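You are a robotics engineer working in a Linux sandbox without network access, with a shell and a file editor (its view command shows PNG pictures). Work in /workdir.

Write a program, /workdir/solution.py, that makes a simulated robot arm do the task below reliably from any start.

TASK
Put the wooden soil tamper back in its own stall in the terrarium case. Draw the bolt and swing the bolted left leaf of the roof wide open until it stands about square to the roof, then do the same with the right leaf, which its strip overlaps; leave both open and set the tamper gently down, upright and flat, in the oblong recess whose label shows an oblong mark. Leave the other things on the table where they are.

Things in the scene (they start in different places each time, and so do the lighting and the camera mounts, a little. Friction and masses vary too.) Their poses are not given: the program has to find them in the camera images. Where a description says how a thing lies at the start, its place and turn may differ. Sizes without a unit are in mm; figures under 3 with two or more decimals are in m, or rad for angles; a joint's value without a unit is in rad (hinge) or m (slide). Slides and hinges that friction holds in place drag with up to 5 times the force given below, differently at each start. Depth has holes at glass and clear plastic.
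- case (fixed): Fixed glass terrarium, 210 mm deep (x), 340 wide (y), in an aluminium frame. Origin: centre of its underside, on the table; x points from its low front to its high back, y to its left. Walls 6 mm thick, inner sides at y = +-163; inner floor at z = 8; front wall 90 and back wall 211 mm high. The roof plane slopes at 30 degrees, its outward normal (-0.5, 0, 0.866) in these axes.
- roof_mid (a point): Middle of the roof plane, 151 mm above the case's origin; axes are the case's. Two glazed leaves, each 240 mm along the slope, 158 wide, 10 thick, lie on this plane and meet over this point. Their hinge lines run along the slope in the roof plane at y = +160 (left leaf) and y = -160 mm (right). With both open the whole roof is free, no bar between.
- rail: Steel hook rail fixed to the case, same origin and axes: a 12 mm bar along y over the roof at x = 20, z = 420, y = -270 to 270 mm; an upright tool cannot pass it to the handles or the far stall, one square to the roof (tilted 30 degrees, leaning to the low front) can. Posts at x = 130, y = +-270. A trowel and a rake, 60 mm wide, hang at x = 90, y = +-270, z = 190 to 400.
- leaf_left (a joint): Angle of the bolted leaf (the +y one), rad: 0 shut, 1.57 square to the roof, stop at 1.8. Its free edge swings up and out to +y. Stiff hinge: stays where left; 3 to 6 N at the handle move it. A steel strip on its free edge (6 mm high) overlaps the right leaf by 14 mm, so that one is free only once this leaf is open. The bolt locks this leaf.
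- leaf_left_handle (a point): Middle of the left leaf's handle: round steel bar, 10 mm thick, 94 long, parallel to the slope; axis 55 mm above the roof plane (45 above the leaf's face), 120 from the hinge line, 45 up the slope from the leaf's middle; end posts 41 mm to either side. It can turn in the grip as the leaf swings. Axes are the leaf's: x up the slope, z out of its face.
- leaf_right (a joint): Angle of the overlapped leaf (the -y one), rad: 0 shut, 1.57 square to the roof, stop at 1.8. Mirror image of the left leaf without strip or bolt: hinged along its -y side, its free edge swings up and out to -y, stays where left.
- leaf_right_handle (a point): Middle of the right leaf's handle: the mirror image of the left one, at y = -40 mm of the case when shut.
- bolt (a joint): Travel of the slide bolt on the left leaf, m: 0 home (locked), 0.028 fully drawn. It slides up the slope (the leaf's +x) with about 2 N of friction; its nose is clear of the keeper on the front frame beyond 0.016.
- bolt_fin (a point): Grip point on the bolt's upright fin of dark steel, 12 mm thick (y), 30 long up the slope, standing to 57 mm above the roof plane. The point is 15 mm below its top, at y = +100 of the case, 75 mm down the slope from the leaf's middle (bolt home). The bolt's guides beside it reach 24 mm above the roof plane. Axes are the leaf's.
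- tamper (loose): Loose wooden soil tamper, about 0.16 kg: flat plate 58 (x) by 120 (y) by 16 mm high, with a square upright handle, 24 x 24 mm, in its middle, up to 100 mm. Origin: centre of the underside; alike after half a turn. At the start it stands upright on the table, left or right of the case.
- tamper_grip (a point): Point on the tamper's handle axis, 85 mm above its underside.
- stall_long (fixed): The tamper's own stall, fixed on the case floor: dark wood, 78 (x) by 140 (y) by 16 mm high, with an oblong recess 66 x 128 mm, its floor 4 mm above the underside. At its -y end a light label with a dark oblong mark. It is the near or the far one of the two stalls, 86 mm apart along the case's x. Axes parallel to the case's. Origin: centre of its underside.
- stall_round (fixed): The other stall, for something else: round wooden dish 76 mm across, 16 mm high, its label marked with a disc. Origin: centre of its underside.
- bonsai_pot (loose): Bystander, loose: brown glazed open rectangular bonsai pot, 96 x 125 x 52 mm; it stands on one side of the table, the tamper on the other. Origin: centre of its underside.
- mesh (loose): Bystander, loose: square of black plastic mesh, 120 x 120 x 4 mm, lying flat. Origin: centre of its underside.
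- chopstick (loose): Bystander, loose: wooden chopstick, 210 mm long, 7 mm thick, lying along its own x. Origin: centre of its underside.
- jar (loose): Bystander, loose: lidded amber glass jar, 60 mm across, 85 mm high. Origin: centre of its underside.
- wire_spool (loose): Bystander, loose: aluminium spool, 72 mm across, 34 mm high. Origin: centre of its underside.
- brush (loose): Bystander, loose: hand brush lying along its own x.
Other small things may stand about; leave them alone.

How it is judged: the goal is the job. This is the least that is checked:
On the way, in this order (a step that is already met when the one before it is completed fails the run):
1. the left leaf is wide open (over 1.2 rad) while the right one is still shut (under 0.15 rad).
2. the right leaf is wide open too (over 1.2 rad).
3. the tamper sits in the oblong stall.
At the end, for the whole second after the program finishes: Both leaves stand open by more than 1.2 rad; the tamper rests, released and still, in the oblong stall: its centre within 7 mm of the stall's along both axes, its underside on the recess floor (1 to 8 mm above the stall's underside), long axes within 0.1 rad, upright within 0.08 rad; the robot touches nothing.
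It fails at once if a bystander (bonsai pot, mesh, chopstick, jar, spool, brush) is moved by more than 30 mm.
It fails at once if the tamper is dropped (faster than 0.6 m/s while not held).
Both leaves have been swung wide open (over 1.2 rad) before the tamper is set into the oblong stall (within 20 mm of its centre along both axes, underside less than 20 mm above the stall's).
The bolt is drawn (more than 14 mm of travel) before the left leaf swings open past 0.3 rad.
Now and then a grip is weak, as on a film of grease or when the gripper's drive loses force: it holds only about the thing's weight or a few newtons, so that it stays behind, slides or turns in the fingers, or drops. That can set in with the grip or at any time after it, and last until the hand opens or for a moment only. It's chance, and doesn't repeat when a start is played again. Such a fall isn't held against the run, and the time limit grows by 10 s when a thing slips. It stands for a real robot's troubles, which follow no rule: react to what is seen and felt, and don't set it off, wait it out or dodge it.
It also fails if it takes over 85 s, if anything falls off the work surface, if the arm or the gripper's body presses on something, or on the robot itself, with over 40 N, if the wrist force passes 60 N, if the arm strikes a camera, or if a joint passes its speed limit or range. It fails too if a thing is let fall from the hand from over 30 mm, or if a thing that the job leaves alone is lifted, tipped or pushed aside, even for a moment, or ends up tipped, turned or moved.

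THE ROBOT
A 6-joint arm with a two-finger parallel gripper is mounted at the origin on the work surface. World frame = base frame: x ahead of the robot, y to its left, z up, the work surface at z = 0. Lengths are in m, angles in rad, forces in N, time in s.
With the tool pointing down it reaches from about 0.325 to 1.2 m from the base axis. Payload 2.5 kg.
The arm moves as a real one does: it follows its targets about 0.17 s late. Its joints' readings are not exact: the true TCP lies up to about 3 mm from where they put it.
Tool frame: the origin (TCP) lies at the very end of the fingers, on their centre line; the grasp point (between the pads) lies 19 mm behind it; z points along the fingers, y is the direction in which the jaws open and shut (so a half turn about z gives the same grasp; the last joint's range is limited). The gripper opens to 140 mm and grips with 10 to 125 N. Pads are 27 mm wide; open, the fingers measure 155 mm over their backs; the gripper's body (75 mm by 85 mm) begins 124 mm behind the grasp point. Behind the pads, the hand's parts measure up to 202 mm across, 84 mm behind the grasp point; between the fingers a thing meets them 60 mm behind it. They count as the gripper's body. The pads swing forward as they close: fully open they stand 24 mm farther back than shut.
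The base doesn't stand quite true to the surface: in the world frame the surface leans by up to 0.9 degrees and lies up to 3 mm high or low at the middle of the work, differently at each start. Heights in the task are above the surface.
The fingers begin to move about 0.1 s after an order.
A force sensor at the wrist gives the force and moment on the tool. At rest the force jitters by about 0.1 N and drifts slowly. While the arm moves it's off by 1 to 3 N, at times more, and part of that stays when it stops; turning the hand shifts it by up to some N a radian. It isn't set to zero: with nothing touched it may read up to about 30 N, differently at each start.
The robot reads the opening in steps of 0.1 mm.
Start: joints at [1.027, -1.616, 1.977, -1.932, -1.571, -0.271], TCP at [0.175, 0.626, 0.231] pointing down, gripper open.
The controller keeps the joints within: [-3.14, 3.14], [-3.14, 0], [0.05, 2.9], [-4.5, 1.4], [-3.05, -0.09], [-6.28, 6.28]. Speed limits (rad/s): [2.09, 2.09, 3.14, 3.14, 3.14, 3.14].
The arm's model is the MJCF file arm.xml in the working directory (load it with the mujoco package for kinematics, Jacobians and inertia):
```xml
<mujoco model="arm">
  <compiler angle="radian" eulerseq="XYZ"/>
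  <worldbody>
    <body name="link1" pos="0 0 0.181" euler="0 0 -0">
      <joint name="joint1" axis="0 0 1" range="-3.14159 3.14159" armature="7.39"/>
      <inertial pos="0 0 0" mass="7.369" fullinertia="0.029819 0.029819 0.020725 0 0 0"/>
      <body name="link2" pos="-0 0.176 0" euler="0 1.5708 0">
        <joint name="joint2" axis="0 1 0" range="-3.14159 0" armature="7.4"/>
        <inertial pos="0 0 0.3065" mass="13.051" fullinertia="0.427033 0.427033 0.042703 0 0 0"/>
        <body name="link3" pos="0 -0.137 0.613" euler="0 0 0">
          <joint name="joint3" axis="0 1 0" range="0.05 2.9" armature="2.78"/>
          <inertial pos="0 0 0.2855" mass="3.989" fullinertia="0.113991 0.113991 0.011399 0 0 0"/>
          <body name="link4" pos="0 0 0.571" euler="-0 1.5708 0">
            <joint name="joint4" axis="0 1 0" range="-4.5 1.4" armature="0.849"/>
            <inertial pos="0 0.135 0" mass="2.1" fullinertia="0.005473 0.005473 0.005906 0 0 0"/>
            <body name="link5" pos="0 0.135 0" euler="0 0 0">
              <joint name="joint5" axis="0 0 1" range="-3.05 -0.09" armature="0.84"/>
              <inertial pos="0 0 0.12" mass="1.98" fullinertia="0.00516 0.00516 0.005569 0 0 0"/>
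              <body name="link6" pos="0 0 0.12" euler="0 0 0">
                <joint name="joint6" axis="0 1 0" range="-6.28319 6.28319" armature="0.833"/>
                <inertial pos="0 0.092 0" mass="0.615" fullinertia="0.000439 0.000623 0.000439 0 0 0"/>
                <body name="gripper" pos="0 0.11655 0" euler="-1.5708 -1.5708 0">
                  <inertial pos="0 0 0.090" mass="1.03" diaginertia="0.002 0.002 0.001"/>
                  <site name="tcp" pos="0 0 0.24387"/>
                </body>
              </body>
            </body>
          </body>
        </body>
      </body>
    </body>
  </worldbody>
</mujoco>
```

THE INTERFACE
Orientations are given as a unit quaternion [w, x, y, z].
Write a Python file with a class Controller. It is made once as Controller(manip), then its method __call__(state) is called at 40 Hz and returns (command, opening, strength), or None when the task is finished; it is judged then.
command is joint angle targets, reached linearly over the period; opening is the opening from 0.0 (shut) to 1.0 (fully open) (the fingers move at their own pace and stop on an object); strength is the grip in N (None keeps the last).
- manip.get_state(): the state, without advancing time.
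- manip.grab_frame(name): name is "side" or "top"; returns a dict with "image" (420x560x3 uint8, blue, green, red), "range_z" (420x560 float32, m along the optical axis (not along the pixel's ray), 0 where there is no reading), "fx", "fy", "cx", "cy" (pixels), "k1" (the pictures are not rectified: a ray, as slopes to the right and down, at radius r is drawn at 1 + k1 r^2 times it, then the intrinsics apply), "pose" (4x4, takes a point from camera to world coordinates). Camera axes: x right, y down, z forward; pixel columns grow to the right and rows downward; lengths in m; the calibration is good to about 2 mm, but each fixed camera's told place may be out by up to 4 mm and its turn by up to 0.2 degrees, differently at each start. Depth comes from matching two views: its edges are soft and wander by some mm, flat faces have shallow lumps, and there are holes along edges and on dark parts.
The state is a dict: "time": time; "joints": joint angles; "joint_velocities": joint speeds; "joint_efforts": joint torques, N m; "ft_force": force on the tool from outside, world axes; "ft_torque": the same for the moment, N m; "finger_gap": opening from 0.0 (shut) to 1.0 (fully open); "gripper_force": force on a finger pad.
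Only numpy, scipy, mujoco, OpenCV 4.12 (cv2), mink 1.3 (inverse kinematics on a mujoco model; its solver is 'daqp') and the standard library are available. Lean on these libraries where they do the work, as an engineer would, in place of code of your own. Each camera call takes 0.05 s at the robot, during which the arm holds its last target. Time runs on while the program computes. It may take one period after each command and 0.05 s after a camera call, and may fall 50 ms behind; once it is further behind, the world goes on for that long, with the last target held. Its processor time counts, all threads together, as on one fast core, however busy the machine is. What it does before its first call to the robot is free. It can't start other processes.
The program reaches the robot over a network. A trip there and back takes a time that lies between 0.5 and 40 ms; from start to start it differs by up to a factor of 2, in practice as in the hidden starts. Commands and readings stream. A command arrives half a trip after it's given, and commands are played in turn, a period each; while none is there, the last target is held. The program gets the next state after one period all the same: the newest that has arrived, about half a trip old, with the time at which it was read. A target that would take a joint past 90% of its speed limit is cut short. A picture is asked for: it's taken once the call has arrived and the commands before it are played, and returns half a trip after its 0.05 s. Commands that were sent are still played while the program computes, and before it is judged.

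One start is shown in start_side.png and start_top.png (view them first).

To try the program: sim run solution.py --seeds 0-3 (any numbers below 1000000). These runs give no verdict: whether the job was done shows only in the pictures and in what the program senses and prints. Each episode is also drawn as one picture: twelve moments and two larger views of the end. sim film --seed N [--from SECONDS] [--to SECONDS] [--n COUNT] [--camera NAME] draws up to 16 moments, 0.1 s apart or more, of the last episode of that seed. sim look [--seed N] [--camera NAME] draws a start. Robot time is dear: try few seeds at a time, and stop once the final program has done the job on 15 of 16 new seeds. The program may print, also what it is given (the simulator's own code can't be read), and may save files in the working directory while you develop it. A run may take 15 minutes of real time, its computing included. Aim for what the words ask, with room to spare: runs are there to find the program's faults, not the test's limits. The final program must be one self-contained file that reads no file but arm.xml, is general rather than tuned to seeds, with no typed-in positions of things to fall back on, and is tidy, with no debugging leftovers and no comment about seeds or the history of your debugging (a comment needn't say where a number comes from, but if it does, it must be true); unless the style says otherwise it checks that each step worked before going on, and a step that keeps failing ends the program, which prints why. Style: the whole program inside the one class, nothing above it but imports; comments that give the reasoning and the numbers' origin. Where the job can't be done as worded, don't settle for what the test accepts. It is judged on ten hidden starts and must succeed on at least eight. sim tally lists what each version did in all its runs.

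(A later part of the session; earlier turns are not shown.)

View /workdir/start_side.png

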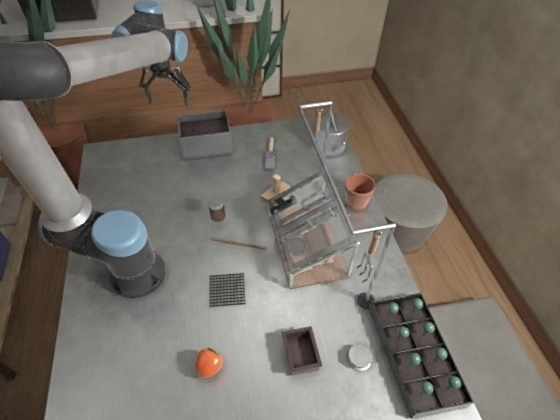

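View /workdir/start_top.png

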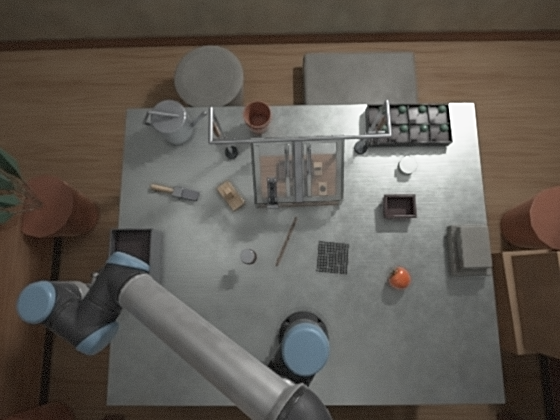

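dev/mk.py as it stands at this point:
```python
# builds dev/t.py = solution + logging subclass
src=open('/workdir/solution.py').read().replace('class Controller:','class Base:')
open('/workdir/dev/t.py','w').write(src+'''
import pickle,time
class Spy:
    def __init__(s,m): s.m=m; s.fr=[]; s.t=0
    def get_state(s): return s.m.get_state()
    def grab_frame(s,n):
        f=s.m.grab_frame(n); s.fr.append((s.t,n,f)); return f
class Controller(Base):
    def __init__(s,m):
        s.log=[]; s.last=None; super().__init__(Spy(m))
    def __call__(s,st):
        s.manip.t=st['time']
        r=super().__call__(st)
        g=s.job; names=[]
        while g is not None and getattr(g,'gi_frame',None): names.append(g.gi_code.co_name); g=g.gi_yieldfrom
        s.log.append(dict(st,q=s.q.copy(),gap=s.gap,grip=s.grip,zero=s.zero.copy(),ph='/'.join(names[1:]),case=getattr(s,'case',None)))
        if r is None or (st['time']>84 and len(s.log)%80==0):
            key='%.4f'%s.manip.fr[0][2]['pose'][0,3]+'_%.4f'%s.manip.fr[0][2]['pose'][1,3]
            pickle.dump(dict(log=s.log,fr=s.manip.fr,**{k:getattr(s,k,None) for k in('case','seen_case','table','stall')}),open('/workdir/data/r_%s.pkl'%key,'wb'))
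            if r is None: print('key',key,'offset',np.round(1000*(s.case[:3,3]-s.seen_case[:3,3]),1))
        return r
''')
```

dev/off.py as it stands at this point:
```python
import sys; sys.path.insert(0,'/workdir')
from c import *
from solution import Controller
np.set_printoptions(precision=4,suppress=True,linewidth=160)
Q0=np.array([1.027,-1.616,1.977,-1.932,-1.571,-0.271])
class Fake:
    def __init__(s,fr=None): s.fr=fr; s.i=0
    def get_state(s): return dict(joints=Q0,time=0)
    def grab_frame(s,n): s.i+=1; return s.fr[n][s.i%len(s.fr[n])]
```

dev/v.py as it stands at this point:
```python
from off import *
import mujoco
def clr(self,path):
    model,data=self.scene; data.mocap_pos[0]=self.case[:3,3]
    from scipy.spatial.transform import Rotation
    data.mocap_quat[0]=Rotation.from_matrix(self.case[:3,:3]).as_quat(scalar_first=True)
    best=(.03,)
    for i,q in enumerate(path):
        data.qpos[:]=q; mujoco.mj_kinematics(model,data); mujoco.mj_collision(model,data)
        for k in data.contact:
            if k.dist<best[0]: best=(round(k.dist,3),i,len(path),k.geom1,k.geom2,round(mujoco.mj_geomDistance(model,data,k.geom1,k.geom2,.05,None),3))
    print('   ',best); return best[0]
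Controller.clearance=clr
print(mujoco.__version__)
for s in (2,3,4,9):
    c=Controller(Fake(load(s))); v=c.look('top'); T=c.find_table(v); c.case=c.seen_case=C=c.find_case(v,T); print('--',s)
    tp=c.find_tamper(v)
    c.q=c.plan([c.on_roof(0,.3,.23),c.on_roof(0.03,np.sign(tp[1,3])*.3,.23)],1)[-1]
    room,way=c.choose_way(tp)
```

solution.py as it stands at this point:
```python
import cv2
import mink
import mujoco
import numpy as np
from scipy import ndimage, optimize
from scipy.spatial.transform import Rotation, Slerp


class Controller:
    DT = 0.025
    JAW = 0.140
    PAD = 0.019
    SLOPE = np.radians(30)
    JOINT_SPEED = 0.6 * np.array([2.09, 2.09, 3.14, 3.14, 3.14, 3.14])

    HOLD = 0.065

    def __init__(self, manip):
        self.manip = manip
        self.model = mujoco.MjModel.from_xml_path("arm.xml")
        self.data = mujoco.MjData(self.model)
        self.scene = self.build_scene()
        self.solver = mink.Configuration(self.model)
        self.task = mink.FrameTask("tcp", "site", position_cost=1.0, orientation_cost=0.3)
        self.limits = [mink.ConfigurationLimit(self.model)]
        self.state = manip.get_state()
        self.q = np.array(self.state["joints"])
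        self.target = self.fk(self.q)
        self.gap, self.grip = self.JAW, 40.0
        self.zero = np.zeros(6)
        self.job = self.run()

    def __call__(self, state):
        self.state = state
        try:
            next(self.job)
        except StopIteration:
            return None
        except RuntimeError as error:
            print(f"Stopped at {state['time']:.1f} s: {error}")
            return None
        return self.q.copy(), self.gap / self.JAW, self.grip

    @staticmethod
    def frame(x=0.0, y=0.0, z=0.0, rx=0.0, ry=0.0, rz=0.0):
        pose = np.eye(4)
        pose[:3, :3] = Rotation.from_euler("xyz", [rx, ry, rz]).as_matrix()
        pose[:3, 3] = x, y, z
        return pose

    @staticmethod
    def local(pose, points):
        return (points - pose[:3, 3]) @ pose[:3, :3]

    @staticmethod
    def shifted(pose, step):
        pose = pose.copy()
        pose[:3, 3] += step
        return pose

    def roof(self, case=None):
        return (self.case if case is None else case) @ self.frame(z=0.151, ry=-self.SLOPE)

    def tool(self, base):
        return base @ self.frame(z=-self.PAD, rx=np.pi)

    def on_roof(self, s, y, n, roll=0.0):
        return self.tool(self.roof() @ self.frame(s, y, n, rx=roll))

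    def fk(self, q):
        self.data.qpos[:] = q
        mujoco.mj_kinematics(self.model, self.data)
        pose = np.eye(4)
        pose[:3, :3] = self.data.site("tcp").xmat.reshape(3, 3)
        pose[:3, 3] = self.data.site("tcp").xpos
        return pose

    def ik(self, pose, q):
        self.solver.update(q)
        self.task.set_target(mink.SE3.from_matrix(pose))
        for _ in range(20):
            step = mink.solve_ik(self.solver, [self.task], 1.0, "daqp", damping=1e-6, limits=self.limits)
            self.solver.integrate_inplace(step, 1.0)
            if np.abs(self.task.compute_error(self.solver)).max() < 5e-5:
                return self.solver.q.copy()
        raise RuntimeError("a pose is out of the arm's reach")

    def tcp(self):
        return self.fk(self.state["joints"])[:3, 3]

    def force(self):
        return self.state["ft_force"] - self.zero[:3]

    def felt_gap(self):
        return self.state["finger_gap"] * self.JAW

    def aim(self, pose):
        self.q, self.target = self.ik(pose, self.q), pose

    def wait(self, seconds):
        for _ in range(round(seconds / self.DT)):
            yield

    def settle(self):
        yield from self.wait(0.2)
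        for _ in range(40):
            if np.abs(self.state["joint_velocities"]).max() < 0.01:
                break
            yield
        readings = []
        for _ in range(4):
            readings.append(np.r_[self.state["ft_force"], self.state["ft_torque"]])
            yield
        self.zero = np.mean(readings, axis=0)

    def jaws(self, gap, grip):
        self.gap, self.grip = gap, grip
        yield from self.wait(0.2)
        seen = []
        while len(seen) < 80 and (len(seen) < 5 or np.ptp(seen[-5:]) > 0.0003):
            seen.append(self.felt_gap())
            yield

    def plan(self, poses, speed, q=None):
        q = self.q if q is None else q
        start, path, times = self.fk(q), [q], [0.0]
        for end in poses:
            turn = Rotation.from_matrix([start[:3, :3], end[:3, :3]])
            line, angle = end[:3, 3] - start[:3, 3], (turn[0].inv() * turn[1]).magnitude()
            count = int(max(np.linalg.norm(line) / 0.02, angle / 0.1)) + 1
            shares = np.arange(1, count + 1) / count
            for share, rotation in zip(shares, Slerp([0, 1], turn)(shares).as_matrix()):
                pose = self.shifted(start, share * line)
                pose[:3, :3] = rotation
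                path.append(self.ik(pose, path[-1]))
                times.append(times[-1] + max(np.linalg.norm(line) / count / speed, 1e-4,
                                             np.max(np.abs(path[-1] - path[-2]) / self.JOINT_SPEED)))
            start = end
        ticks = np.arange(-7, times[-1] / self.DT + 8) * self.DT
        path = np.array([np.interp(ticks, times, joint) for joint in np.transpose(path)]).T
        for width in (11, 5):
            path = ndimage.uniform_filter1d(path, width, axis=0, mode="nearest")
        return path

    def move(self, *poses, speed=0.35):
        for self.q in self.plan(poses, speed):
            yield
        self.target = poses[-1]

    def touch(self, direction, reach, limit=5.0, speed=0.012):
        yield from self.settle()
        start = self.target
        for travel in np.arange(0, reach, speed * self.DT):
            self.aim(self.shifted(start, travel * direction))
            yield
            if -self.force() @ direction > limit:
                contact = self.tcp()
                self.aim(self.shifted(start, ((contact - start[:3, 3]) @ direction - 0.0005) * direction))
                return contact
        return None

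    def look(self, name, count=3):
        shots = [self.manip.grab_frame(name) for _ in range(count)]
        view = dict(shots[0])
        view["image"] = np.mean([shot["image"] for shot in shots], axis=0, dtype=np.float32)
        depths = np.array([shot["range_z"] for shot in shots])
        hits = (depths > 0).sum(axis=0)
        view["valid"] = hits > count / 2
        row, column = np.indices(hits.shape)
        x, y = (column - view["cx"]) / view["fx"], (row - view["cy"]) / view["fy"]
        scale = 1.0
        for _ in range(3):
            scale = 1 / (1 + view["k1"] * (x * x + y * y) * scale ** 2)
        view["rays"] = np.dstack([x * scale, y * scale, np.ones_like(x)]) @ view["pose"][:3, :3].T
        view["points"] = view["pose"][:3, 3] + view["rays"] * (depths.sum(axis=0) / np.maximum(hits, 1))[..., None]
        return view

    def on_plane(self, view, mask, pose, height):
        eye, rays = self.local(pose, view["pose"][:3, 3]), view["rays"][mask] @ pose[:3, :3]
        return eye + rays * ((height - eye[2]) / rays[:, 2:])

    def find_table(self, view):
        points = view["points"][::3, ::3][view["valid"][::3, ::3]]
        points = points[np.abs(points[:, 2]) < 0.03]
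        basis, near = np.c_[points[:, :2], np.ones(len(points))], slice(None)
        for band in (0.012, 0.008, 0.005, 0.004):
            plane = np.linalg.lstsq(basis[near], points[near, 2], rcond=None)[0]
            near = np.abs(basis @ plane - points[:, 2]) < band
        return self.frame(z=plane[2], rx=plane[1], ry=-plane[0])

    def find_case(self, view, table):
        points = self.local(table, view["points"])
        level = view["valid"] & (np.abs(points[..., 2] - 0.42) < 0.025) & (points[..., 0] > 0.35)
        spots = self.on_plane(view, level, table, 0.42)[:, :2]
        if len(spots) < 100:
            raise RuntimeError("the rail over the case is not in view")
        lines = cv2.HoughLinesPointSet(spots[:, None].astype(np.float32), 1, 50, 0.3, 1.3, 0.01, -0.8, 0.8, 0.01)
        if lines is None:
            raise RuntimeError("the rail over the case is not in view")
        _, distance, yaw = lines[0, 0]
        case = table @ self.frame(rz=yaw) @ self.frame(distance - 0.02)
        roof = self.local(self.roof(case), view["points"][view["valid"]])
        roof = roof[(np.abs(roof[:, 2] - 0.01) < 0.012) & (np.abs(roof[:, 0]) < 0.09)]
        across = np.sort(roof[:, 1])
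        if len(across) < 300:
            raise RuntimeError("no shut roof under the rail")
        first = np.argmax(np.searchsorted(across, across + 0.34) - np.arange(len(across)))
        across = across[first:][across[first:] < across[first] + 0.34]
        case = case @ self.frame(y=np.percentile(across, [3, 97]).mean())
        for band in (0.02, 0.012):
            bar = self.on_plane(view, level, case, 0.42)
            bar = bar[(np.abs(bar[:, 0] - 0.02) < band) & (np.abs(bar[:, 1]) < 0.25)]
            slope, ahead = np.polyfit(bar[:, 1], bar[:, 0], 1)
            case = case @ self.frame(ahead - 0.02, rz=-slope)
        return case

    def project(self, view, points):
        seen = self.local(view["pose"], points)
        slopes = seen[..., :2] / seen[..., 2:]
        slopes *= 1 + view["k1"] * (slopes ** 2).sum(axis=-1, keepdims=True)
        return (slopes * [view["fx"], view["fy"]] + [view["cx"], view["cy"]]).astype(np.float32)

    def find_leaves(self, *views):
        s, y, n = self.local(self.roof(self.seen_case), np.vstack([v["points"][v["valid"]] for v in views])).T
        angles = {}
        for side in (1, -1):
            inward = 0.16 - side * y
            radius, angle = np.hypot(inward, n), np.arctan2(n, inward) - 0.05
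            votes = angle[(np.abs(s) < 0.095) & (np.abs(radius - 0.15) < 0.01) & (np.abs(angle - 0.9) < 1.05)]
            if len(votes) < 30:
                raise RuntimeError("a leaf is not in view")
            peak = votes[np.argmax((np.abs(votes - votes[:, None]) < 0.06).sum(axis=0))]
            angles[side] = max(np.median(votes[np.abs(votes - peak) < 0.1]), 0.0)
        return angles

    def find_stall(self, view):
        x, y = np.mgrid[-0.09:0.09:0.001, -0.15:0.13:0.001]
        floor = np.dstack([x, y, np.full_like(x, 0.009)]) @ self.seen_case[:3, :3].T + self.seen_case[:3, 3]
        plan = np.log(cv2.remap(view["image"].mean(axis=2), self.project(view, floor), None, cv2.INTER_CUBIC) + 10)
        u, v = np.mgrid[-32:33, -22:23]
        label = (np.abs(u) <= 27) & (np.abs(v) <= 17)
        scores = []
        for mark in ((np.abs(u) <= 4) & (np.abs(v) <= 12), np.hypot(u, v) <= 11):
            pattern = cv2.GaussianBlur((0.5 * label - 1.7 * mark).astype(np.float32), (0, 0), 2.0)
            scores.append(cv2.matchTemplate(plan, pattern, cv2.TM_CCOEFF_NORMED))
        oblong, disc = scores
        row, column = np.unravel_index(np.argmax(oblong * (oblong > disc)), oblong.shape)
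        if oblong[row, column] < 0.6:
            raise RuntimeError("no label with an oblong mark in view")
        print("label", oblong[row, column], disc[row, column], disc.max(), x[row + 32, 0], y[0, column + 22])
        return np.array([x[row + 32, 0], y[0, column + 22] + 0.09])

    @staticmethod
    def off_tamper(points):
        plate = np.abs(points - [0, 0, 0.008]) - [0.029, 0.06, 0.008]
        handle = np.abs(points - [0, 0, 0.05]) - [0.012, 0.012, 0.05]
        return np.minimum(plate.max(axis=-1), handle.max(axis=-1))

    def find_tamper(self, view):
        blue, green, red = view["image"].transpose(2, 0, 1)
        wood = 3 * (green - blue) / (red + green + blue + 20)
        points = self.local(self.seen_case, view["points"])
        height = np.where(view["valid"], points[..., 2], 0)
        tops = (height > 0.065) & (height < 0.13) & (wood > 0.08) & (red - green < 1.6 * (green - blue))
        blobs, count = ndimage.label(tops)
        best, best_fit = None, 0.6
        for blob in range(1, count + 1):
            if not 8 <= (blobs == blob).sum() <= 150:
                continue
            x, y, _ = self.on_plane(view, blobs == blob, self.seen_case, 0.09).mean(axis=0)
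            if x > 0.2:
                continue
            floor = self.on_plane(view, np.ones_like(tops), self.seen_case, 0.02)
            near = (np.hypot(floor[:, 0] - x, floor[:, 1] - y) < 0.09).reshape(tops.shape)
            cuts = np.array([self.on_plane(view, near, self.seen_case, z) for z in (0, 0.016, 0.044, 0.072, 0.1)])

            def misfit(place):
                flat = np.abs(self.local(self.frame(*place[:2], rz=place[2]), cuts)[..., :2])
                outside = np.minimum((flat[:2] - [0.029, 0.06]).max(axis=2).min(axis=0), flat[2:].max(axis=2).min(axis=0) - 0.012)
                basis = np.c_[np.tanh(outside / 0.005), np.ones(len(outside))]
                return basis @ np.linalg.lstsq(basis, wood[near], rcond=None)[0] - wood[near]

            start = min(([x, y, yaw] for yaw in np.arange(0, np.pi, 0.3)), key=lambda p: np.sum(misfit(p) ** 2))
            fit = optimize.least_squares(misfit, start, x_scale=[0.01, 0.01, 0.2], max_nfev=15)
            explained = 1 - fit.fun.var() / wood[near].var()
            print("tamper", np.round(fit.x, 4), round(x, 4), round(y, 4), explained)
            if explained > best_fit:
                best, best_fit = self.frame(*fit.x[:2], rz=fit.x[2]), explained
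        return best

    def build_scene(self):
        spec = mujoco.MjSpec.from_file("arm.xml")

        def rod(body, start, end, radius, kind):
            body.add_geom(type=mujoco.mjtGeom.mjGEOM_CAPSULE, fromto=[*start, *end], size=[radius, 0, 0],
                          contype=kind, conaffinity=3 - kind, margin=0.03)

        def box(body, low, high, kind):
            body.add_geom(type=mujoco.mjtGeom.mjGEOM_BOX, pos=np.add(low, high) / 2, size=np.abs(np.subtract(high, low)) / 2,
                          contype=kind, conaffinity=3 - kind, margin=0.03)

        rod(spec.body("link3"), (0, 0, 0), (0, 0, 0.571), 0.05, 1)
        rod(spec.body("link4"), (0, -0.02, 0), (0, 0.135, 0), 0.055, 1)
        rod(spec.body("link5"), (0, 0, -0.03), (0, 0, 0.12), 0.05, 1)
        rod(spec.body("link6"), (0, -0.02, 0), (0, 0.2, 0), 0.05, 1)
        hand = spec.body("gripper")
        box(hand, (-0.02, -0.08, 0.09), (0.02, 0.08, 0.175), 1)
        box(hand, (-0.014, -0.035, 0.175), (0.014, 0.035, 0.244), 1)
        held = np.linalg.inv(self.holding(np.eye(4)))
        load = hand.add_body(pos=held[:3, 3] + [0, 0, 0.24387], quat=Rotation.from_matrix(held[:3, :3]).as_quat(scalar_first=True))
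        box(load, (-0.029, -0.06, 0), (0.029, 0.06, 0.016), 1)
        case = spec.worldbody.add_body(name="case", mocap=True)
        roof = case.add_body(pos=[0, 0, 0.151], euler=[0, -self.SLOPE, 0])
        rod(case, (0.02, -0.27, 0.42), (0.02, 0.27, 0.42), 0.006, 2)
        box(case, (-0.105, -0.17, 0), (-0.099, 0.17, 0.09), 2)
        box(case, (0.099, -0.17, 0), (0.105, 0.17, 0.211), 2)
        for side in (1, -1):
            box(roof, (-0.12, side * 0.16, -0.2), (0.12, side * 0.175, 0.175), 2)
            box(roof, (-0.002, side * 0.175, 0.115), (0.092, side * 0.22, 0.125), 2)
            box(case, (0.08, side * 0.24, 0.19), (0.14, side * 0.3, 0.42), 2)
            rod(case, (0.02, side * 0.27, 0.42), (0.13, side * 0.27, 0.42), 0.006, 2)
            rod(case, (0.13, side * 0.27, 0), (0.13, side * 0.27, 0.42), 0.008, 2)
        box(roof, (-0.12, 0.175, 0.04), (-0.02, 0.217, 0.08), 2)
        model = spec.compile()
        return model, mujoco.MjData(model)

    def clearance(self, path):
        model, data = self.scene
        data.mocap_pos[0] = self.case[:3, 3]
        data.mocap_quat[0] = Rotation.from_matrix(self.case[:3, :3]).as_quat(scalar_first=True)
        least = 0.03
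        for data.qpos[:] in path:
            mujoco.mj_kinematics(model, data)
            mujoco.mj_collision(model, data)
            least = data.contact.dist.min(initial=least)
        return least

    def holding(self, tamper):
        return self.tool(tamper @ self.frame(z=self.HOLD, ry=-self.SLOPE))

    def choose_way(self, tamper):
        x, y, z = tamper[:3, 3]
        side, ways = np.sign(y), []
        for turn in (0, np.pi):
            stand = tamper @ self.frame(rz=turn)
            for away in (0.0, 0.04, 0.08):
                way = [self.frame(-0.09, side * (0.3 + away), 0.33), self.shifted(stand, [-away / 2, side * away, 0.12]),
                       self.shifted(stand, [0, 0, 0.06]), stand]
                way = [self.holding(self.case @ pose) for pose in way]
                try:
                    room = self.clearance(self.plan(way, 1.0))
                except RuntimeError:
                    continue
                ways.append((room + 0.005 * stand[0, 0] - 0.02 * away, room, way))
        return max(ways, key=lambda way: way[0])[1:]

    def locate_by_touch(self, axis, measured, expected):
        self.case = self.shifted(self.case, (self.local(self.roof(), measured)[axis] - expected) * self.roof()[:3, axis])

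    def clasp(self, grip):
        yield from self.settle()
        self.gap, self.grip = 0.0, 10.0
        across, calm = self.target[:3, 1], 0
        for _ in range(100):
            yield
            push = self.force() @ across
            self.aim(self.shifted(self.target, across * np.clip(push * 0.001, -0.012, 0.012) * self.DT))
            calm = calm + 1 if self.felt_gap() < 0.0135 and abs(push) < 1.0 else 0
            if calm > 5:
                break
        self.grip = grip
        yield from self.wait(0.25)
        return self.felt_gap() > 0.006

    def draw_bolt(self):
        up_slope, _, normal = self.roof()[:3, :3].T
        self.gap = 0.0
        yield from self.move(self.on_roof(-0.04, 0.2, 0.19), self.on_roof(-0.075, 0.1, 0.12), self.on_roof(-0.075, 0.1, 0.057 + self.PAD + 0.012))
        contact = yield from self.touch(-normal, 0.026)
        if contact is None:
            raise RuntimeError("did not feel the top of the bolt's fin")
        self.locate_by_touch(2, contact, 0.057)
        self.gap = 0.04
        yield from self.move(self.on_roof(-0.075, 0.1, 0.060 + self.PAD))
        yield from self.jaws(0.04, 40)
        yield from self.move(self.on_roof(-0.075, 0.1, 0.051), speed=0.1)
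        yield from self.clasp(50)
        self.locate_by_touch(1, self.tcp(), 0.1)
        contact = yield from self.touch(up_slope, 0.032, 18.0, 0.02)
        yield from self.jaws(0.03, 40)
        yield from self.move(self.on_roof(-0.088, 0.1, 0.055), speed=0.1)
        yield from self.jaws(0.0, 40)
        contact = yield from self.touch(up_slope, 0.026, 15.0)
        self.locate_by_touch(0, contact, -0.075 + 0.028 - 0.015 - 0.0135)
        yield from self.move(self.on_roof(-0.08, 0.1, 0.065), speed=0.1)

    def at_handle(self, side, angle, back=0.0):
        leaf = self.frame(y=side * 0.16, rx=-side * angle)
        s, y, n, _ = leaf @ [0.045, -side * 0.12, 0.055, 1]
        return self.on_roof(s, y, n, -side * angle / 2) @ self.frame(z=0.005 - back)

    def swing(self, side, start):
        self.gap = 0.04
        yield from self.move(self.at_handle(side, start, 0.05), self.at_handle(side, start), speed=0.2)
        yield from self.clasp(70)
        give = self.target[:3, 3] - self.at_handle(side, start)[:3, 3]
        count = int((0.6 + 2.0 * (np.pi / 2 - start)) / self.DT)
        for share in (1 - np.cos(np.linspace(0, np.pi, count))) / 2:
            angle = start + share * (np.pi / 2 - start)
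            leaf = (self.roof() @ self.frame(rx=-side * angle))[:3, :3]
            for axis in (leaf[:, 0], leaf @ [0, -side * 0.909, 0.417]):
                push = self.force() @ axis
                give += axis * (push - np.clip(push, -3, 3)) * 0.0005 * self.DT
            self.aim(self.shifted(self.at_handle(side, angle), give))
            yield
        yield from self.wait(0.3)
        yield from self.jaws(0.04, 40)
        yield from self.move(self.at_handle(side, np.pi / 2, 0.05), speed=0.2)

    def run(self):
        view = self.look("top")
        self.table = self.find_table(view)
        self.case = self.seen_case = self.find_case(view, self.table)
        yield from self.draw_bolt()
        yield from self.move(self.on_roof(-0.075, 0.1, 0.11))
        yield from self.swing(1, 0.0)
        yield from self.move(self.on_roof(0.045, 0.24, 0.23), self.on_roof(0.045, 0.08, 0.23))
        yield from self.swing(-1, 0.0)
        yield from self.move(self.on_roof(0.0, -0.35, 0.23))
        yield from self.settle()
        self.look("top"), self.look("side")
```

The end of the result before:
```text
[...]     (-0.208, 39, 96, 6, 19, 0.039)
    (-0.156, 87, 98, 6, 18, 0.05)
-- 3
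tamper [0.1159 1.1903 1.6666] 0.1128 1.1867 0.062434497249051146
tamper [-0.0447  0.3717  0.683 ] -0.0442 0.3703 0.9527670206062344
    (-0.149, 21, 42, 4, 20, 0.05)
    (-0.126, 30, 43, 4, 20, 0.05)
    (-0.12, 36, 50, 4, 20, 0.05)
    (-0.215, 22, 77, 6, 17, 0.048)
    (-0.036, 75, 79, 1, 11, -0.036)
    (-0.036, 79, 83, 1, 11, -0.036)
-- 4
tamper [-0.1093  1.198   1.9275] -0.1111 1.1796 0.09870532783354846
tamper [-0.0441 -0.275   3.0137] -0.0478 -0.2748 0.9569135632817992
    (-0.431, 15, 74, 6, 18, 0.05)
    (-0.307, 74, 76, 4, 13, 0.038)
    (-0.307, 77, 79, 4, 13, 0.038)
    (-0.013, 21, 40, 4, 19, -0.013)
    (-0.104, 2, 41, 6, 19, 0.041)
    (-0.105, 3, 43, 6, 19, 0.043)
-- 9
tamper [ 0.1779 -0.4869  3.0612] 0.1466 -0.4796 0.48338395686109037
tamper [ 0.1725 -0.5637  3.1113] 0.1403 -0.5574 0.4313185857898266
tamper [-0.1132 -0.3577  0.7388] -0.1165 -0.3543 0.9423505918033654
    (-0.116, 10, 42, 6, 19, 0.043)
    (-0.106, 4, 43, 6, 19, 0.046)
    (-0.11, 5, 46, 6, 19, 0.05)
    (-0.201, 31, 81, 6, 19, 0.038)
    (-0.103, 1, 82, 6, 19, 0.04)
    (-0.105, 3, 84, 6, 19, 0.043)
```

```bash
cd /workdir; cat > dev/ed.py <<'E'
import re
s=open('solution.py').read()
s=s.replace('''size=[radius, 0, 0],
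                          contype=kind, conaffinity=3 - kind, margin=0.03)''','size=[radius, 0, 0], group=kind)')
s=s.replace(''' / 2,
                          contype=kind, conaffinity=3 - kind, margin=0.03)''',' / 2, group=kind)')
s=s.replace('''        least = 0.03
        for data.qpos[:] in path:
            mujoco.mj_kinematics(model, data)
            mujoco.mj_collision(model, data)
            least = data.contact.dist.min(initial=least)
''','''        pairs = [(a, b) for a in np.flatnonzero(model.geom_group == 1) for b in np.flatnonzero(model.geom_group == 2)]
        least = 0.03
        for q in path[::2]:
            data.qpos[:] = q
            mujoco.mj_kinematics(model, data)
            least = min(least, *(mujoco.mj_geomDistance(model, data, a, b, 0.03, None) for a, b in pairs))
''')
s=s.replace("plan = np.log(cv2.remap(view[\"image\"].mean(axis=2), self.project(view, floor), None, cv2.INTER_CUBIC) + 10)",
"plan = cv2.remap(np.log(view[\"image\"].mean(axis=2) + 10), self.project(view, floor), None, cv2.INTER_CUBIC)")
s=s.replace("tops = (height > 0.065)","tops = (points[..., 0] < 0.13) & (np.abs(points[..., 1]) < 0.75) & (height > 0.065)").replace('''            if x > 0.2:
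                continue
''','')
s=s[:s.index('    def locate_by_touch')]+'''    def correct_case(self, axis, measured, expected):
        self.case = self.shifted(self.case, (self.local(self.roof(), measured)[axis] - expected) * self.roof()[:3, axis])

    def clasp(self, thickness, grip):
        yield from self.settle()
        self.grip = 10.0
        across, calm = self.target[:3, 1], 0
        for _ in range(100):
            self.gap = max(self.gap - 0.08 * self.DT, 0.0)
            yield
            push = self.force() @ across
            self.aim(self.shifted(self.target, across * np.clip(push * 0.0006, -0.012, 0.012) * self.DT))
            calm = calm + 1 if self.felt_gap() < thickness + 0.001 and abs(push) < 2.5 else 0
            if calm > 4:
                break
        self.gap, self.grip = 0.0, grip
        yield from self.wait(0.25)
        return self.grips(thickness)

    def grips(self, thickness):
        return abs(self.felt_gap() - thickness) < 0.006

    def draw_bolt(self):
        up_slope, _, normal = self.roof()[:3, :3].T
        self.gap = 0.0
        yield from self.move(self.on_roof(-0.04, 0.22, 0.18), self.on_roof(-0.07, 0.1, 0.12), self.on_roof(-0.075, 0.1, 0.057 + self.PAD + 0.012))
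        contact = yield from self.touch(-normal, 0.026, 3.0, 0.008)
        if contact is None:
            raise RuntimeError("did not feel the top of the bolt's fin")
        self.correct_case(2, contact, 0.057)
        yield from self.move(self.on_roof(-0.075, 0.1, 0.060 + self.PAD))
        yield from self.jaws(0.04)
        yield from self.move(self.on_roof(-0.075, 0.1, 0.051), speed=0.1)
        if not (yield from self.clasp(0.012, 50)):
            raise RuntimeError("the fingers missed the bolt's fin")
        self.correct_case(1, self.tcp(), 0.1)
        yield from self.move(self.shifted(self.target, 0.025 * up_slope), speed=0.03)
        yield from self.wait(0.2)
        yield from self.jaws(0.03)
        yield from self.move(self.on_roof(-0.088, 0.1, 0.055), speed=0.1)
        yield from self.jaws(0.0)
        contact = yield from self.touch(up_slope, 0.026, 13.0, 0.006)
        self.correct_case(0, contact, -0.075 + 0.028 - 0.015 - 0.0135)
        self.gap = 0.0
        yield from self.move(self.on_roof(-0.083, 0.1, 0.055), self.on_roof(-0.075, 0.1, 0.11), speed=0.15)

    def at_handle(self, side, angle, back=0.0):
        leaf = self.frame(y=side * 0.16, rx=-side * angle)
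        s, y, n, _ = leaf @ [0.045, -side * 0.12, 0.055, 1]
        return self.on_roof(s, y, n, -side * angle / 2) @ self.frame(z=0.005 - back)

    def over(self, y=None):
        return self.on_roof(0.04, self.local(self.case, self.target[:3, 3])[1] if y is None else y, 0.23)

    def swing(self, side, start, *via):
        self.gap, self.grip = 0.04, 40
        yield from self.move(*via, self.at_handle(side, start, 0.055), self.at_handle(side, start), speed=0.3)
        held = yield from self.clasp(0.009, 70)
        give = self.target[:3, 3] - self.at_handle(side, start)[:3, 3]
        count, angle = int((0.6 + 2.0 * (1.6 - start)) / self.DT), start
        for share in (1 - np.cos(np.linspace(0, np.pi, count))) / 2:
            held = held and self.grips(0.009) and np.linalg.norm(self.force()) < 48
            if not held:
                break
            angle = start + share * (1.6 - start)
            leaf = (self.roof() @ self.frame(rx=-side * angle))[:3, :3]
            for axis in (leaf[:, 0], leaf @ [0, -side * 0.909, 0.417]):
                push = self.force() @ axis
                give += axis * (push - np.clip(push, -3, 3)) * 0.0005 * self.DT
            self.aim(self.shifted(self.at_handle(side, angle), give))
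            yield
        if held:
            yield from self.wait(0.25)
        yield from self.jaws(0.04)
        yield from self.move(self.at_handle(side, angle, 0.055), speed=0.3)
        return held

    def stand_aside(self, side, *via):
        yield from self.move(*via, self.over(), self.over(side * 0.35))
        yield from self.wait(0.15)

    def open_leaf(self, side, angle, *via):
        for _ in range(3):
            if (yield from self.swing(side, angle, *via)):
                return
            print("lost the handle", side)
            yield from self.stand_aside(side)
            angle = self.find_leaves(self.look("top"), self.look("side"))[side]
            print("angle", angle)
            if angle > 1.42:
                return
            via = [self.over(side * (0.16 - 0.13 * np.cos(angle + 0.43)))]
        raise RuntimeError("a leaf does not come open")

    def pick(self, tamper):
        self.gap, self.grip = 0.05, 40
        room, way = self.choose_way(tamper)
        print("room", room)
        if room < 0.0:
            raise RuntimeError("no clear way for the hand to the tamper")
        yield from self.move(*way)
        if (yield from self.clasp(0.023, 60)):
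            yield from self.move(way[-2], speed=0.12)
            yield from self.wait(0.15)
        return way[-3::-1]

    def seat(self, stall):
        up = self.case[:3, 2]
        place = lambda xy, z: self.holding(self.case @ self.frame(*xy, z))
        grid = np.mgrid[-0.012:0.0121:0.001, -0.012:0.0121:0.001].reshape(2, -1).T
        odds = np.exp(-np.linalg.norm(grid, axis=1) / 0.003)
        fits = (np.abs(grid - grid[:, None]) < 0.0032).all(axis=2)
        spot = np.zeros(2)
        for _ in range(6):
            contact = yield from self.touch(-up, 0.045, 3.0, 0.012)
            if contact is None or not self.grips(0.023):
                return
            height = self.local(self.case, contact)[2] - self.local(self.case, place(stall, 0.012)[:3, 3])[2]
            print("height", height, spot)
            if height < 0.006:
                return
            yield from self.wait(0.2)
            loads = []
            for _ in range(6):
                yield
                loads.append(np.r_[self.state["ft_force"], self.state["ft_torque"]])
            yield from self.move(self.shifted(self.target, 0.003 * up))
            yield from self.settle()
            force, moment = (np.mean(loads, axis=0) - self.zero).reshape(2, 3) @ self.case[:3, :3]
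            base = np.eye(4)
            wrist = (self.holding(base) @ [0, 0, -0.36042, 1])[:3]
            moment = moment + np.cross(wrist, force)
            edge = np.array([-moment[1], moment[0]]) / max(force[2], 1.0)
            print("edge", edge, force)
            overhang = (spot - grid) * np.sign(edge)
            agrees = ((overhang > 0.003) & (np.abs(edge) > [0.012, 0.03])).any(axis=1)
            odds *= np.where(agrees, 1.0, 0.1) * (np.abs(spot - grid) > 0.003).any(axis=1)
            step = grid[np.argmax(fits @ odds)] - spot
            way = self.case[:3, :2] @ step / np.linalg.norm(step)
            if (yield from self.touch(way, np.linalg.norm(step), 3.0, 0.01)) is not None:
                yield from self.move(self.shifted(self.target, -0.002 * way))
                yield from self.touch(-up, 0.015, 3.0, 0.012)
                return
            spot = spot + step

    def run(self):
        view = self.look("top")
        self.table = self.find_table(view)
        self.case = self.seen_case = self.find_case(view, self.table)
        tamper = self.find_tamper(view)
        yield from self.draw_bolt()
        yield from self.open_leaf(1, 0.0)
        yield from self.open_leaf(-1, 0.0, self.over(), self.over(0.05))
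        yield from self.stand_aside(-1)
        view = self.look("top")
        print(self.find_leaves(view, self.look("side")))
        self.stall = stall = self.find_stall(view)
        for _ in range(3):
            way = yield from self.pick(tamper)
            side = -np.sign(tamper[1, 3])
            if self.grips(0.023):
                inside = [self.frame(-0.09, stall[1], 0.33), self.frame(*stall, 0.12), self.frame(*stall, 0.036)]
                yield from self.move(*way, *[self.holding(self.case @ pose) for pose in inside], speed=0.3)
                if self.grips(0.023):
                    yield from self.seat(stall)
                way = []
            yield from self.jaws(0.05)
            yield from self.stand_aside(side, self.target @ self.frame(z=-0.06), *way)
            tamper = self.find_tamper(self.look("top"))
            self.look("side")
            if tamper is None or np.abs(tamper[:2, 3] - stall).max() < 0.006:
                return
'''
open('solution.py','w').write(s)
E
python dev/ed.py; python dev/mk.py; time sim run dev/t.py --seeds 0-3
```

```text
seed 0: stopped at 5.06 s: the program stopped with an error, or used up its computing time (5.06 s, 0.09 s of it while the program computed)
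  peaks (forces smoothed over 0.04 s; joint_speed as a share of its limit): {'wrist_N': 19.43, 'joint_speed': 0.34}
  printed:
    Traceback (most recent call last):
      File "/workdir/dev/t.py", line 538, in __call__
        r=super().__call__(st)
      File "/workdir/dev/t.py", line 36, in __call__
        next(self.job)
        ~~~~^^^^^^^^^^
      File "/workdir/dev/t.py", line 504, in run
        yield from self.draw_bolt()
      File "/workdir/dev/t.py", line 385, in draw_bolt
        yield from self.jaws(0.04)
                   ~~~~~~~~~^^^^^^
    TypeError: Base.jaws() missing 1 required positional argument: 'grip'
    tamper [ 0.0027 -0.4408  2.595 ] -0.0002 -0.4385 0.9561229489495363
seed 1: stopped at 5.15 s: the program stopped with an error, or used up its computing time (5.15 s, 0.09 s of it while the program computed)
  peaks (forces smoothed over 0.04 s; joint_speed as a share of its limit): {'wrist_N': 12.46, 'joint_speed': 0.6}
  printed:
    Traceback (most recent call last):
      File "/workdir/dev/t.py", line 538, in __call__
        r=super().__call__(st)
      File "/workdir/dev/t.py", line 36, in __call__
        next(self.job)
        ~~~~^^^^^^^^^^
      File "/workdir/dev/t.py", line 504, in run
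        yield from self.draw_bolt()
      File "/workdir/dev/t.py", line 385, in draw_bolt
        yield from self.jaws(0.04)
                   ~~~~~~~~~^^^^^^
    TypeError: Base.jaws() missing 1 required positional argument: 'grip'
    tamper [-0.0693  0.4872  0.8542] -0.0692 0.487 0.9507927142053876
seed 2: stopped at 5.55 s: the program stopped with an error, or used up its computing time (5.55 s, 0.08 s of it while the program computed)
  peaks (forces smoothed over 0.04 s; joint_speed as a share of its limit): {'wrist_N': 13.28, 'joint_speed': 0.52}
  printed:
    Traceback (most recent call last):
      File "/workdir/dev/t.py", line 538, in __call__
        r=super().__call__(st)
      File "/workdir/dev/t.py", line 36, in __call__
        next(self.job)
        ~~~~^^^^^^^^^^
      File "/workdir/dev/t.py", line 504, in run
        yield from self.draw_bolt()
      File "/workdir/dev/t.py", line 385, in draw_bolt
        yield from self.jaws(0.04)
                   ~~~~~~~~~^^^^^^
    TypeError: Base.jaws() missing 1 required positional argument: 'grip'
    tamper [-0.1506 -0.2355  0.2739] -0.1497 -0.2348 0.9392628581394955
seed 3: stopped at 5.90 s: the program stopped with an error, or used up its computing time (5.9 s, 0.11 s of it while the program computed)
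  peaks (forces smoothed over 0.04 s; joint_speed as a share of its limit): {'wrist_N': 12.79, 'joint_speed': 0.59}
  printed:
    Traceback (most recent call last):
      File "/workdir/dev/t.py", line 538, in __call__
        r=super().__call__(st)
      File "/workdir/dev/t.py", line 36, in __call__
        next(self.job)
        ~~~~^^^^^^^^^^
      File "/workdir/dev/t.py", line 504, in run
        yield from self.draw_bolt()
      File "/workdir/dev/t.py", line 385, in draw_bolt
        yield from self.jaws(0.04)
                   ~~~~~~~~~^^^^^^
    TypeError: Base.jaws() missing 1 required positional argument: 'grip'
    tamper [-0.0451  0.3715  0.6839] -0.0453 0.3702 0.9523273088629282
seed 0 drawn, picture: /workdir/pics/film_17_0.png
seed 1 drawn, picture: /workdir/pics/film_17_1.png
seed 2 drawn, picture: /workdir/pics/film_17_2.png
seed 3 drawn, picture: /workdir/pics/film_17_3.png
4 run

real	0m15.483s
user	0m0.033s
sys	0m0.017s
```

```bash
cd /workdir; sed -i 's/def jaws(self, gap, grip):/def jaws(self, gap, grip=40.0):/' solution.py; python dev/mk.py; time sim run dev/t.py --seeds 1-2
```

```text
seed 1: ran (34.47 s, 0.23 s of it while the program computed)
  peaks (forces smoothed over 0.04 s; joint_speed as a share of its limit): {'wrist_N': 45.68, 'joint_speed': 0.6}
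  printed:
    tamper [-0.0693  0.4872  0.8542] -0.0692 0.487 0.9507927142053876
    {1: np.float64(1.499016738165237), -1: np.float64(1.555175546917456)}
    label 0.79331666 0.5449886 0.78522915 0.04400000000000001 -0.10099999999999999
    room -0.00879075557190084
    Stopped at 32.7 s: no clear way for the hand to the tamper
    key 0.2561_0.0615 offset [ 3.6 -6.1  2.6]
seed 2: ran (46.44 s, 0.18 s of it while the program computed)
  peaks (forces smoothed over 0.04 s; joint_speed as a share of its limit): {'wrist_N': 22.59, 'joint_speed': 0.56}
  printed:
    tamper [-0.1506 -0.2355  0.2739] -0.1497 -0.2348 0.9392628581394955
    {1: np.float64(1.584963960980223), -1: np.float64(1.5290831667848683)}
    label 0.8871216 0.7402805 0.93233347 0.04300000000000001 -0.086
    room 0.03
    height 0.0003376050700738542 [0. 0.]
    tamper [ 0.0448 -0.0157  2.6903] 0.0404 0.0029 0.11556334283984093
    key 0.2438_0.0630 offset [-3.6 -1.  -4.1]
seed 1 drawn, picture: /workdir/pics/film_19_1.png
seed 2 drawn, picture: /workdir/pics/film_19_2.png
2 run

real	1m18.802s
user	0m0.046s
sys	0m0.011s
```

View /workdir/pics/film_19_2.png

```bash
cd /workdir; cat > dev/sum.py <<'E'
from off import *
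import itertools
for k in sys.argv[1:]:
    R=pickle.load(open(glob.glob(f'data/r_{k}*.pkl')[0],'rb')); print('==',k)
    for ph,g in itertools.groupby(R['log'],lambda l:'/'.join(p for p in l['ph'].split('/') if p not in('wait',))):
        g=list(g); F=[np.linalg.norm(l['ft_force']-l['zero'][:3]) for l in g]
        if 'settle' in ph: continue
        print('%5.1f %4.1f F%4.0f gap %5.1f-%5.1f gf %3.0f'%(g[0]['time'],len(g)/40,max(F),g[0]['finger_gap']*140,g[-1]['finger_gap']*140,g[-1]['gripper_force']),ph)
E
python dev/sum.py 0.2561 0.2438
cat > dev/v.py <<'E'
from off import *
R=pickle.load(open(glob.glob(f'data/r_0.2438*.pkl')[0],'rb'))
out=[]
for lo,hi in((20,40),(40,90)):
    fr={n:[f for t,m,f in R['fr'] if m==n and lo<t<hi] for n in('top','side')}
    c=Controller(Fake(fr)); C=R['seen_case']
    v=c.look('top'); x,y=np.mgrid[.12:-.12:-.0007,.2:-.2:-.0007]; P=np.dstack([x,y,x*0+.024])@C[:3,:3].T+C[:3,3]; uv=c.project(v,P)
    im=cv2.remap(v['image'],uv,None,cv2.INTER_CUBIC); h=c.local(C,v['points'])[...,2].astype('f4'); h[~v['valid']]=-1
    h=cv2.applyColorMap(np.clip(cv2.remap(h,uv,None,cv2.INTER_NEAREST)/.12*255,0,255).astype('u1'),cv2.COLORMAP_TURBO)
    b,g,r=im.transpose(2,0,1); w=3*(g-b)/(r+g+b+20)
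    out.append(np.hstack([np.clip(im*1.5,0,255).astype('u1'),h,cv2.cvtColor(np.clip(w*700,0,255).astype('u1'),cv2.COLOR_GRAY2BGR)]))
cv2.imwrite('pics/a.png',np.vstack(out))
E
python dev/v.py
```

View /workdir/pics/a.png

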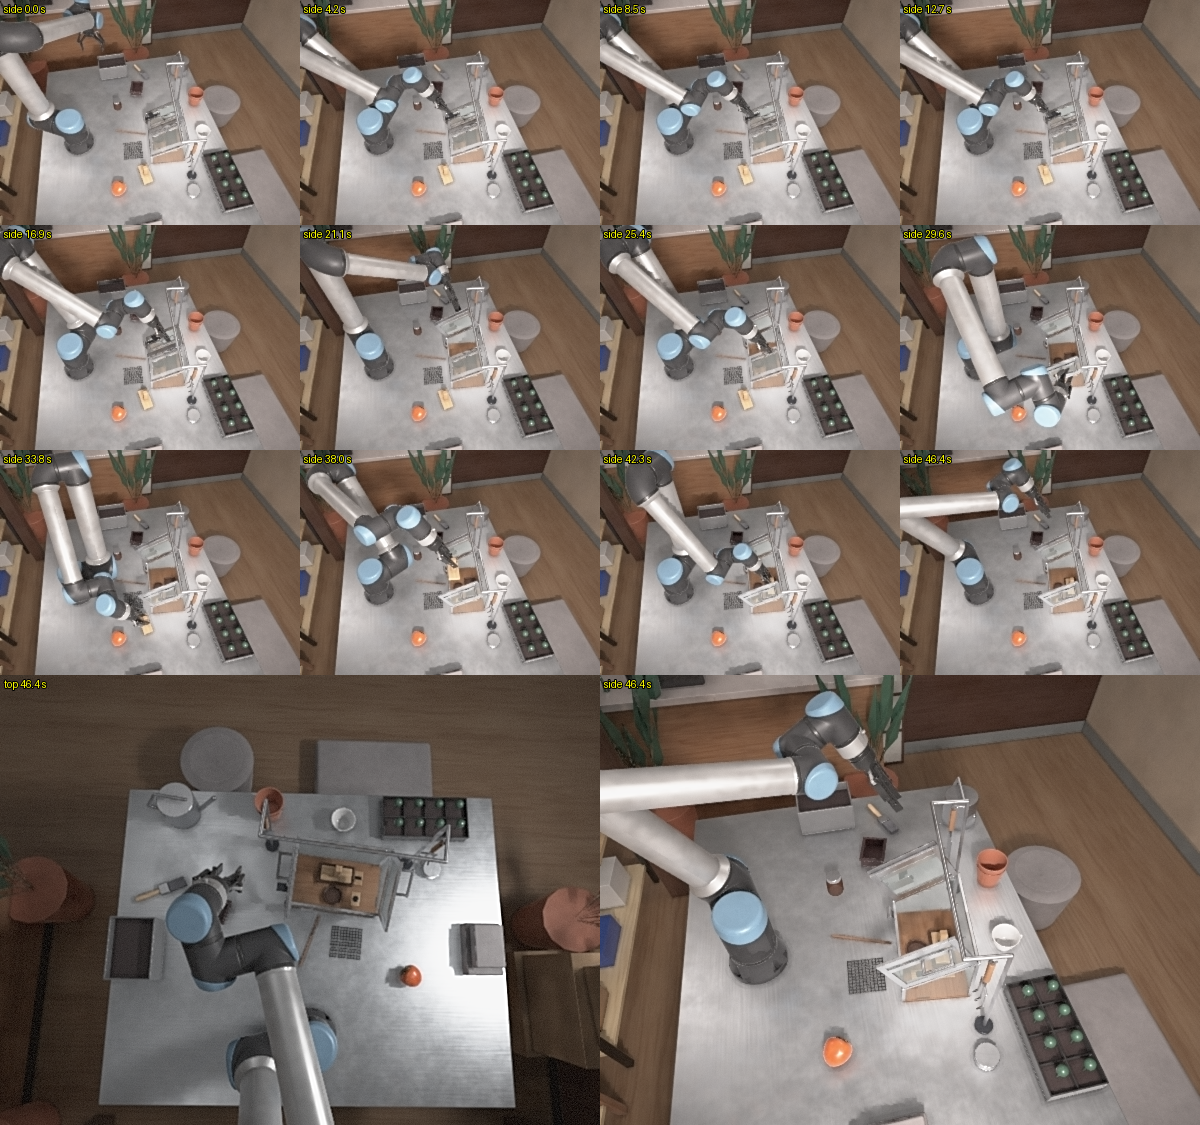

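```text
== 0.2561
  0.0  2.5 F  13 gap 140.0-  0.0 gf   0 draw_bolt/move
  3.1  1.6 F   2 gap   0.0-  0.0 gf   1 draw_bolt/touch
  4.7  0.4 F  14 gap  -0.0- -0.0 gf   0 draw_bolt/move
  5.1  0.4 F   1 gap  -0.0- 39.9 gf   0 draw_bolt/jaws
  5.5  0.7 F   1 gap  39.9- 39.9 gf   0 draw_bolt/move
  6.6  1.8 F  21 gap  39.9-  9.6 gf  57 draw_bolt/clasp
  8.3  1.2 F  15 gap   9.6-  9.6 gf  57 draw_bolt/move
  9.6  0.2 F  44 gap   9.6-  9.6 gf  60 draw_bolt
  9.8  0.3 F  46 gap   9.6- 30.0 gf   0 draw_bolt/jaws
 10.1  0.8 F   1 gap  30.0- 30.0 gf   0 draw_bolt/move
 10.9  0.4 F   1 gap  30.0-  0.0 gf   0 draw_bolt/jaws
 11.6  3.0 F  15 gap   0.0-  0.0 gf   5 draw_bolt/touch
 14.6  0.8 F  24 gap   0.0- -0.0 gf   0 draw_bolt/move
 15.4  1.0 F   3 gap  -0.0- 39.9 gf   0 open_leaf/swing/move
 16.9  0.8 F  17 gap  39.9-  6.7 gf  74 open_leaf/swing/clasp
 17.7  4.0 F  17 gap   6.7-  6.5 gf  68 open_leaf/swing
 21.8  0.4 F  12 gap   6.5- 39.9 gf   0 open_leaf/swing/jaws
 22.1  2.9 F   4 gap  39.9- 39.9 gf   0 open_leaf/swing/move
 25.5  0.8 F  14 gap  39.9-  6.7 gf  74 open_leaf/swing/clasp
 26.4  4.0 F  15 gap   6.7-  6.5 gf  68 open_leaf/swing
 30.4  0.4 F   7 gap   6.5- 39.9 gf   0 open_leaf/swing/jaws
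 30.8  0.6 F   4 gap  39.9- 39.9 gf   0 open_leaf/swing/move
 31.4  1.1 F   5 gap  39.9- 39.9 gf   0 stand_aside/move
 32.5  0.1 F   2 gap  39.9- 39.9 gf   0 stand_aside
 32.7  0.0 F   1 gap  39.9- 39.9 gf   0 
== 0.2438
  0.0  2.5 F  19 gap 140.0-  0.0 gf   0 draw_bolt/move
  3.2  1.9 F   1 gap   0.0-  0.0 gf   0 draw_bolt/touch
  5.2  0.4 F  16 gap   0.0-  0.0 gf   0 draw_bolt/move
  5.6  0.4 F   1 gap   0.0- 39.9 gf   0 draw_bolt/jaws
  6.0  0.7 F   1 gap  39.9- 39.9 gf   0 draw_bolt/move
  7.0  1.1 F  16 gap  39.9-  9.7 gf  57 draw_bolt/clasp
  8.1  1.2 F  11 gap   9.7-  9.7 gf  57 draw_bolt/move
  9.4  0.2 F  21 gap   9.7-  9.7 gf  58 draw_bolt
  9.6  0.3 F  23 gap   9.7- 30.0 gf   0 draw_bolt/jaws
  9.9  0.8 F   1 gap  30.0- 30.0 gf   0 draw_bolt/move
 10.7  0.4 F   1 gap  30.0-  0.0 gf   0 draw_bolt/jaws
 11.4  1.6 F  17 gap   0.0-  0.0 gf   6 draw_bolt/touch
 13.0  0.8 F  23 gap   0.0- -0.0 gf   0 draw_bolt/move
 13.8  1.0 F   2 gap  -0.0- 39.9 gf   0 open_leaf/swing/move
 15.2  0.9 F  19 gap  39.9-  6.5 gf  74 open_leaf/swing/clasp
 16.2  4.0 F  18 gap   6.5-  6.5 gf  68 open_leaf/swing
 20.2  0.4 F  12 gap   6.5- 39.9 gf   0 open_leaf/swing/jaws
 20.6  2.8 F   3 gap  39.9- 39.9 gf   0 open_leaf/swing/move
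 23.9  0.8 F  18 gap  39.9-  6.5 gf  74 open_leaf/swing/clasp
 24.7  4.0 F  16 gap   6.5-  6.5 gf  68 open_leaf/swing
 28.8  0.4 F   8 gap   6.5- 39.9 gf   0 open_leaf/swing/jaws
 29.2  0.6 F   2 gap  39.9- 39.9 gf   0 open_leaf/swing/move
 29.7  1.1 F   4 gap  39.9- 39.9 gf   0 stand_aside/move
 30.9  0.1 F   2 gap  39.9- 39.9 gf   0 stand_aside
 31.0  1.7 F   2 gap  39.9- 50.0 gf   0 pick/move
 33.6  0.8 F   3 gap  50.0- 22.8 gf  59 pick/clasp
 34.4  0.9 F   3 gap  22.8- 22.8 gf  58 pick/move
 35.3  0.1 F   2 gap  22.8- 22.8 gf  58 pick
 35.5  4.0 F   4 gap  22.8- 22.8 gf  58 move
 39.9  2.1 F   1 gap  22.8- 22.8 gf  58 seat/touch
 42.0  0.4 F  11 gap  22.8- 50.0 gf   0 jaws
 42.4  2.3 F   5 gap  50.0- 50.0 gf   0 stand_aside/move
 44.7  0.1 F   3 gap  50.0- 50.0 gf   0 stand_aside
 44.8  0.0 F   2 gap  50.0- 50.0 gf   0
```

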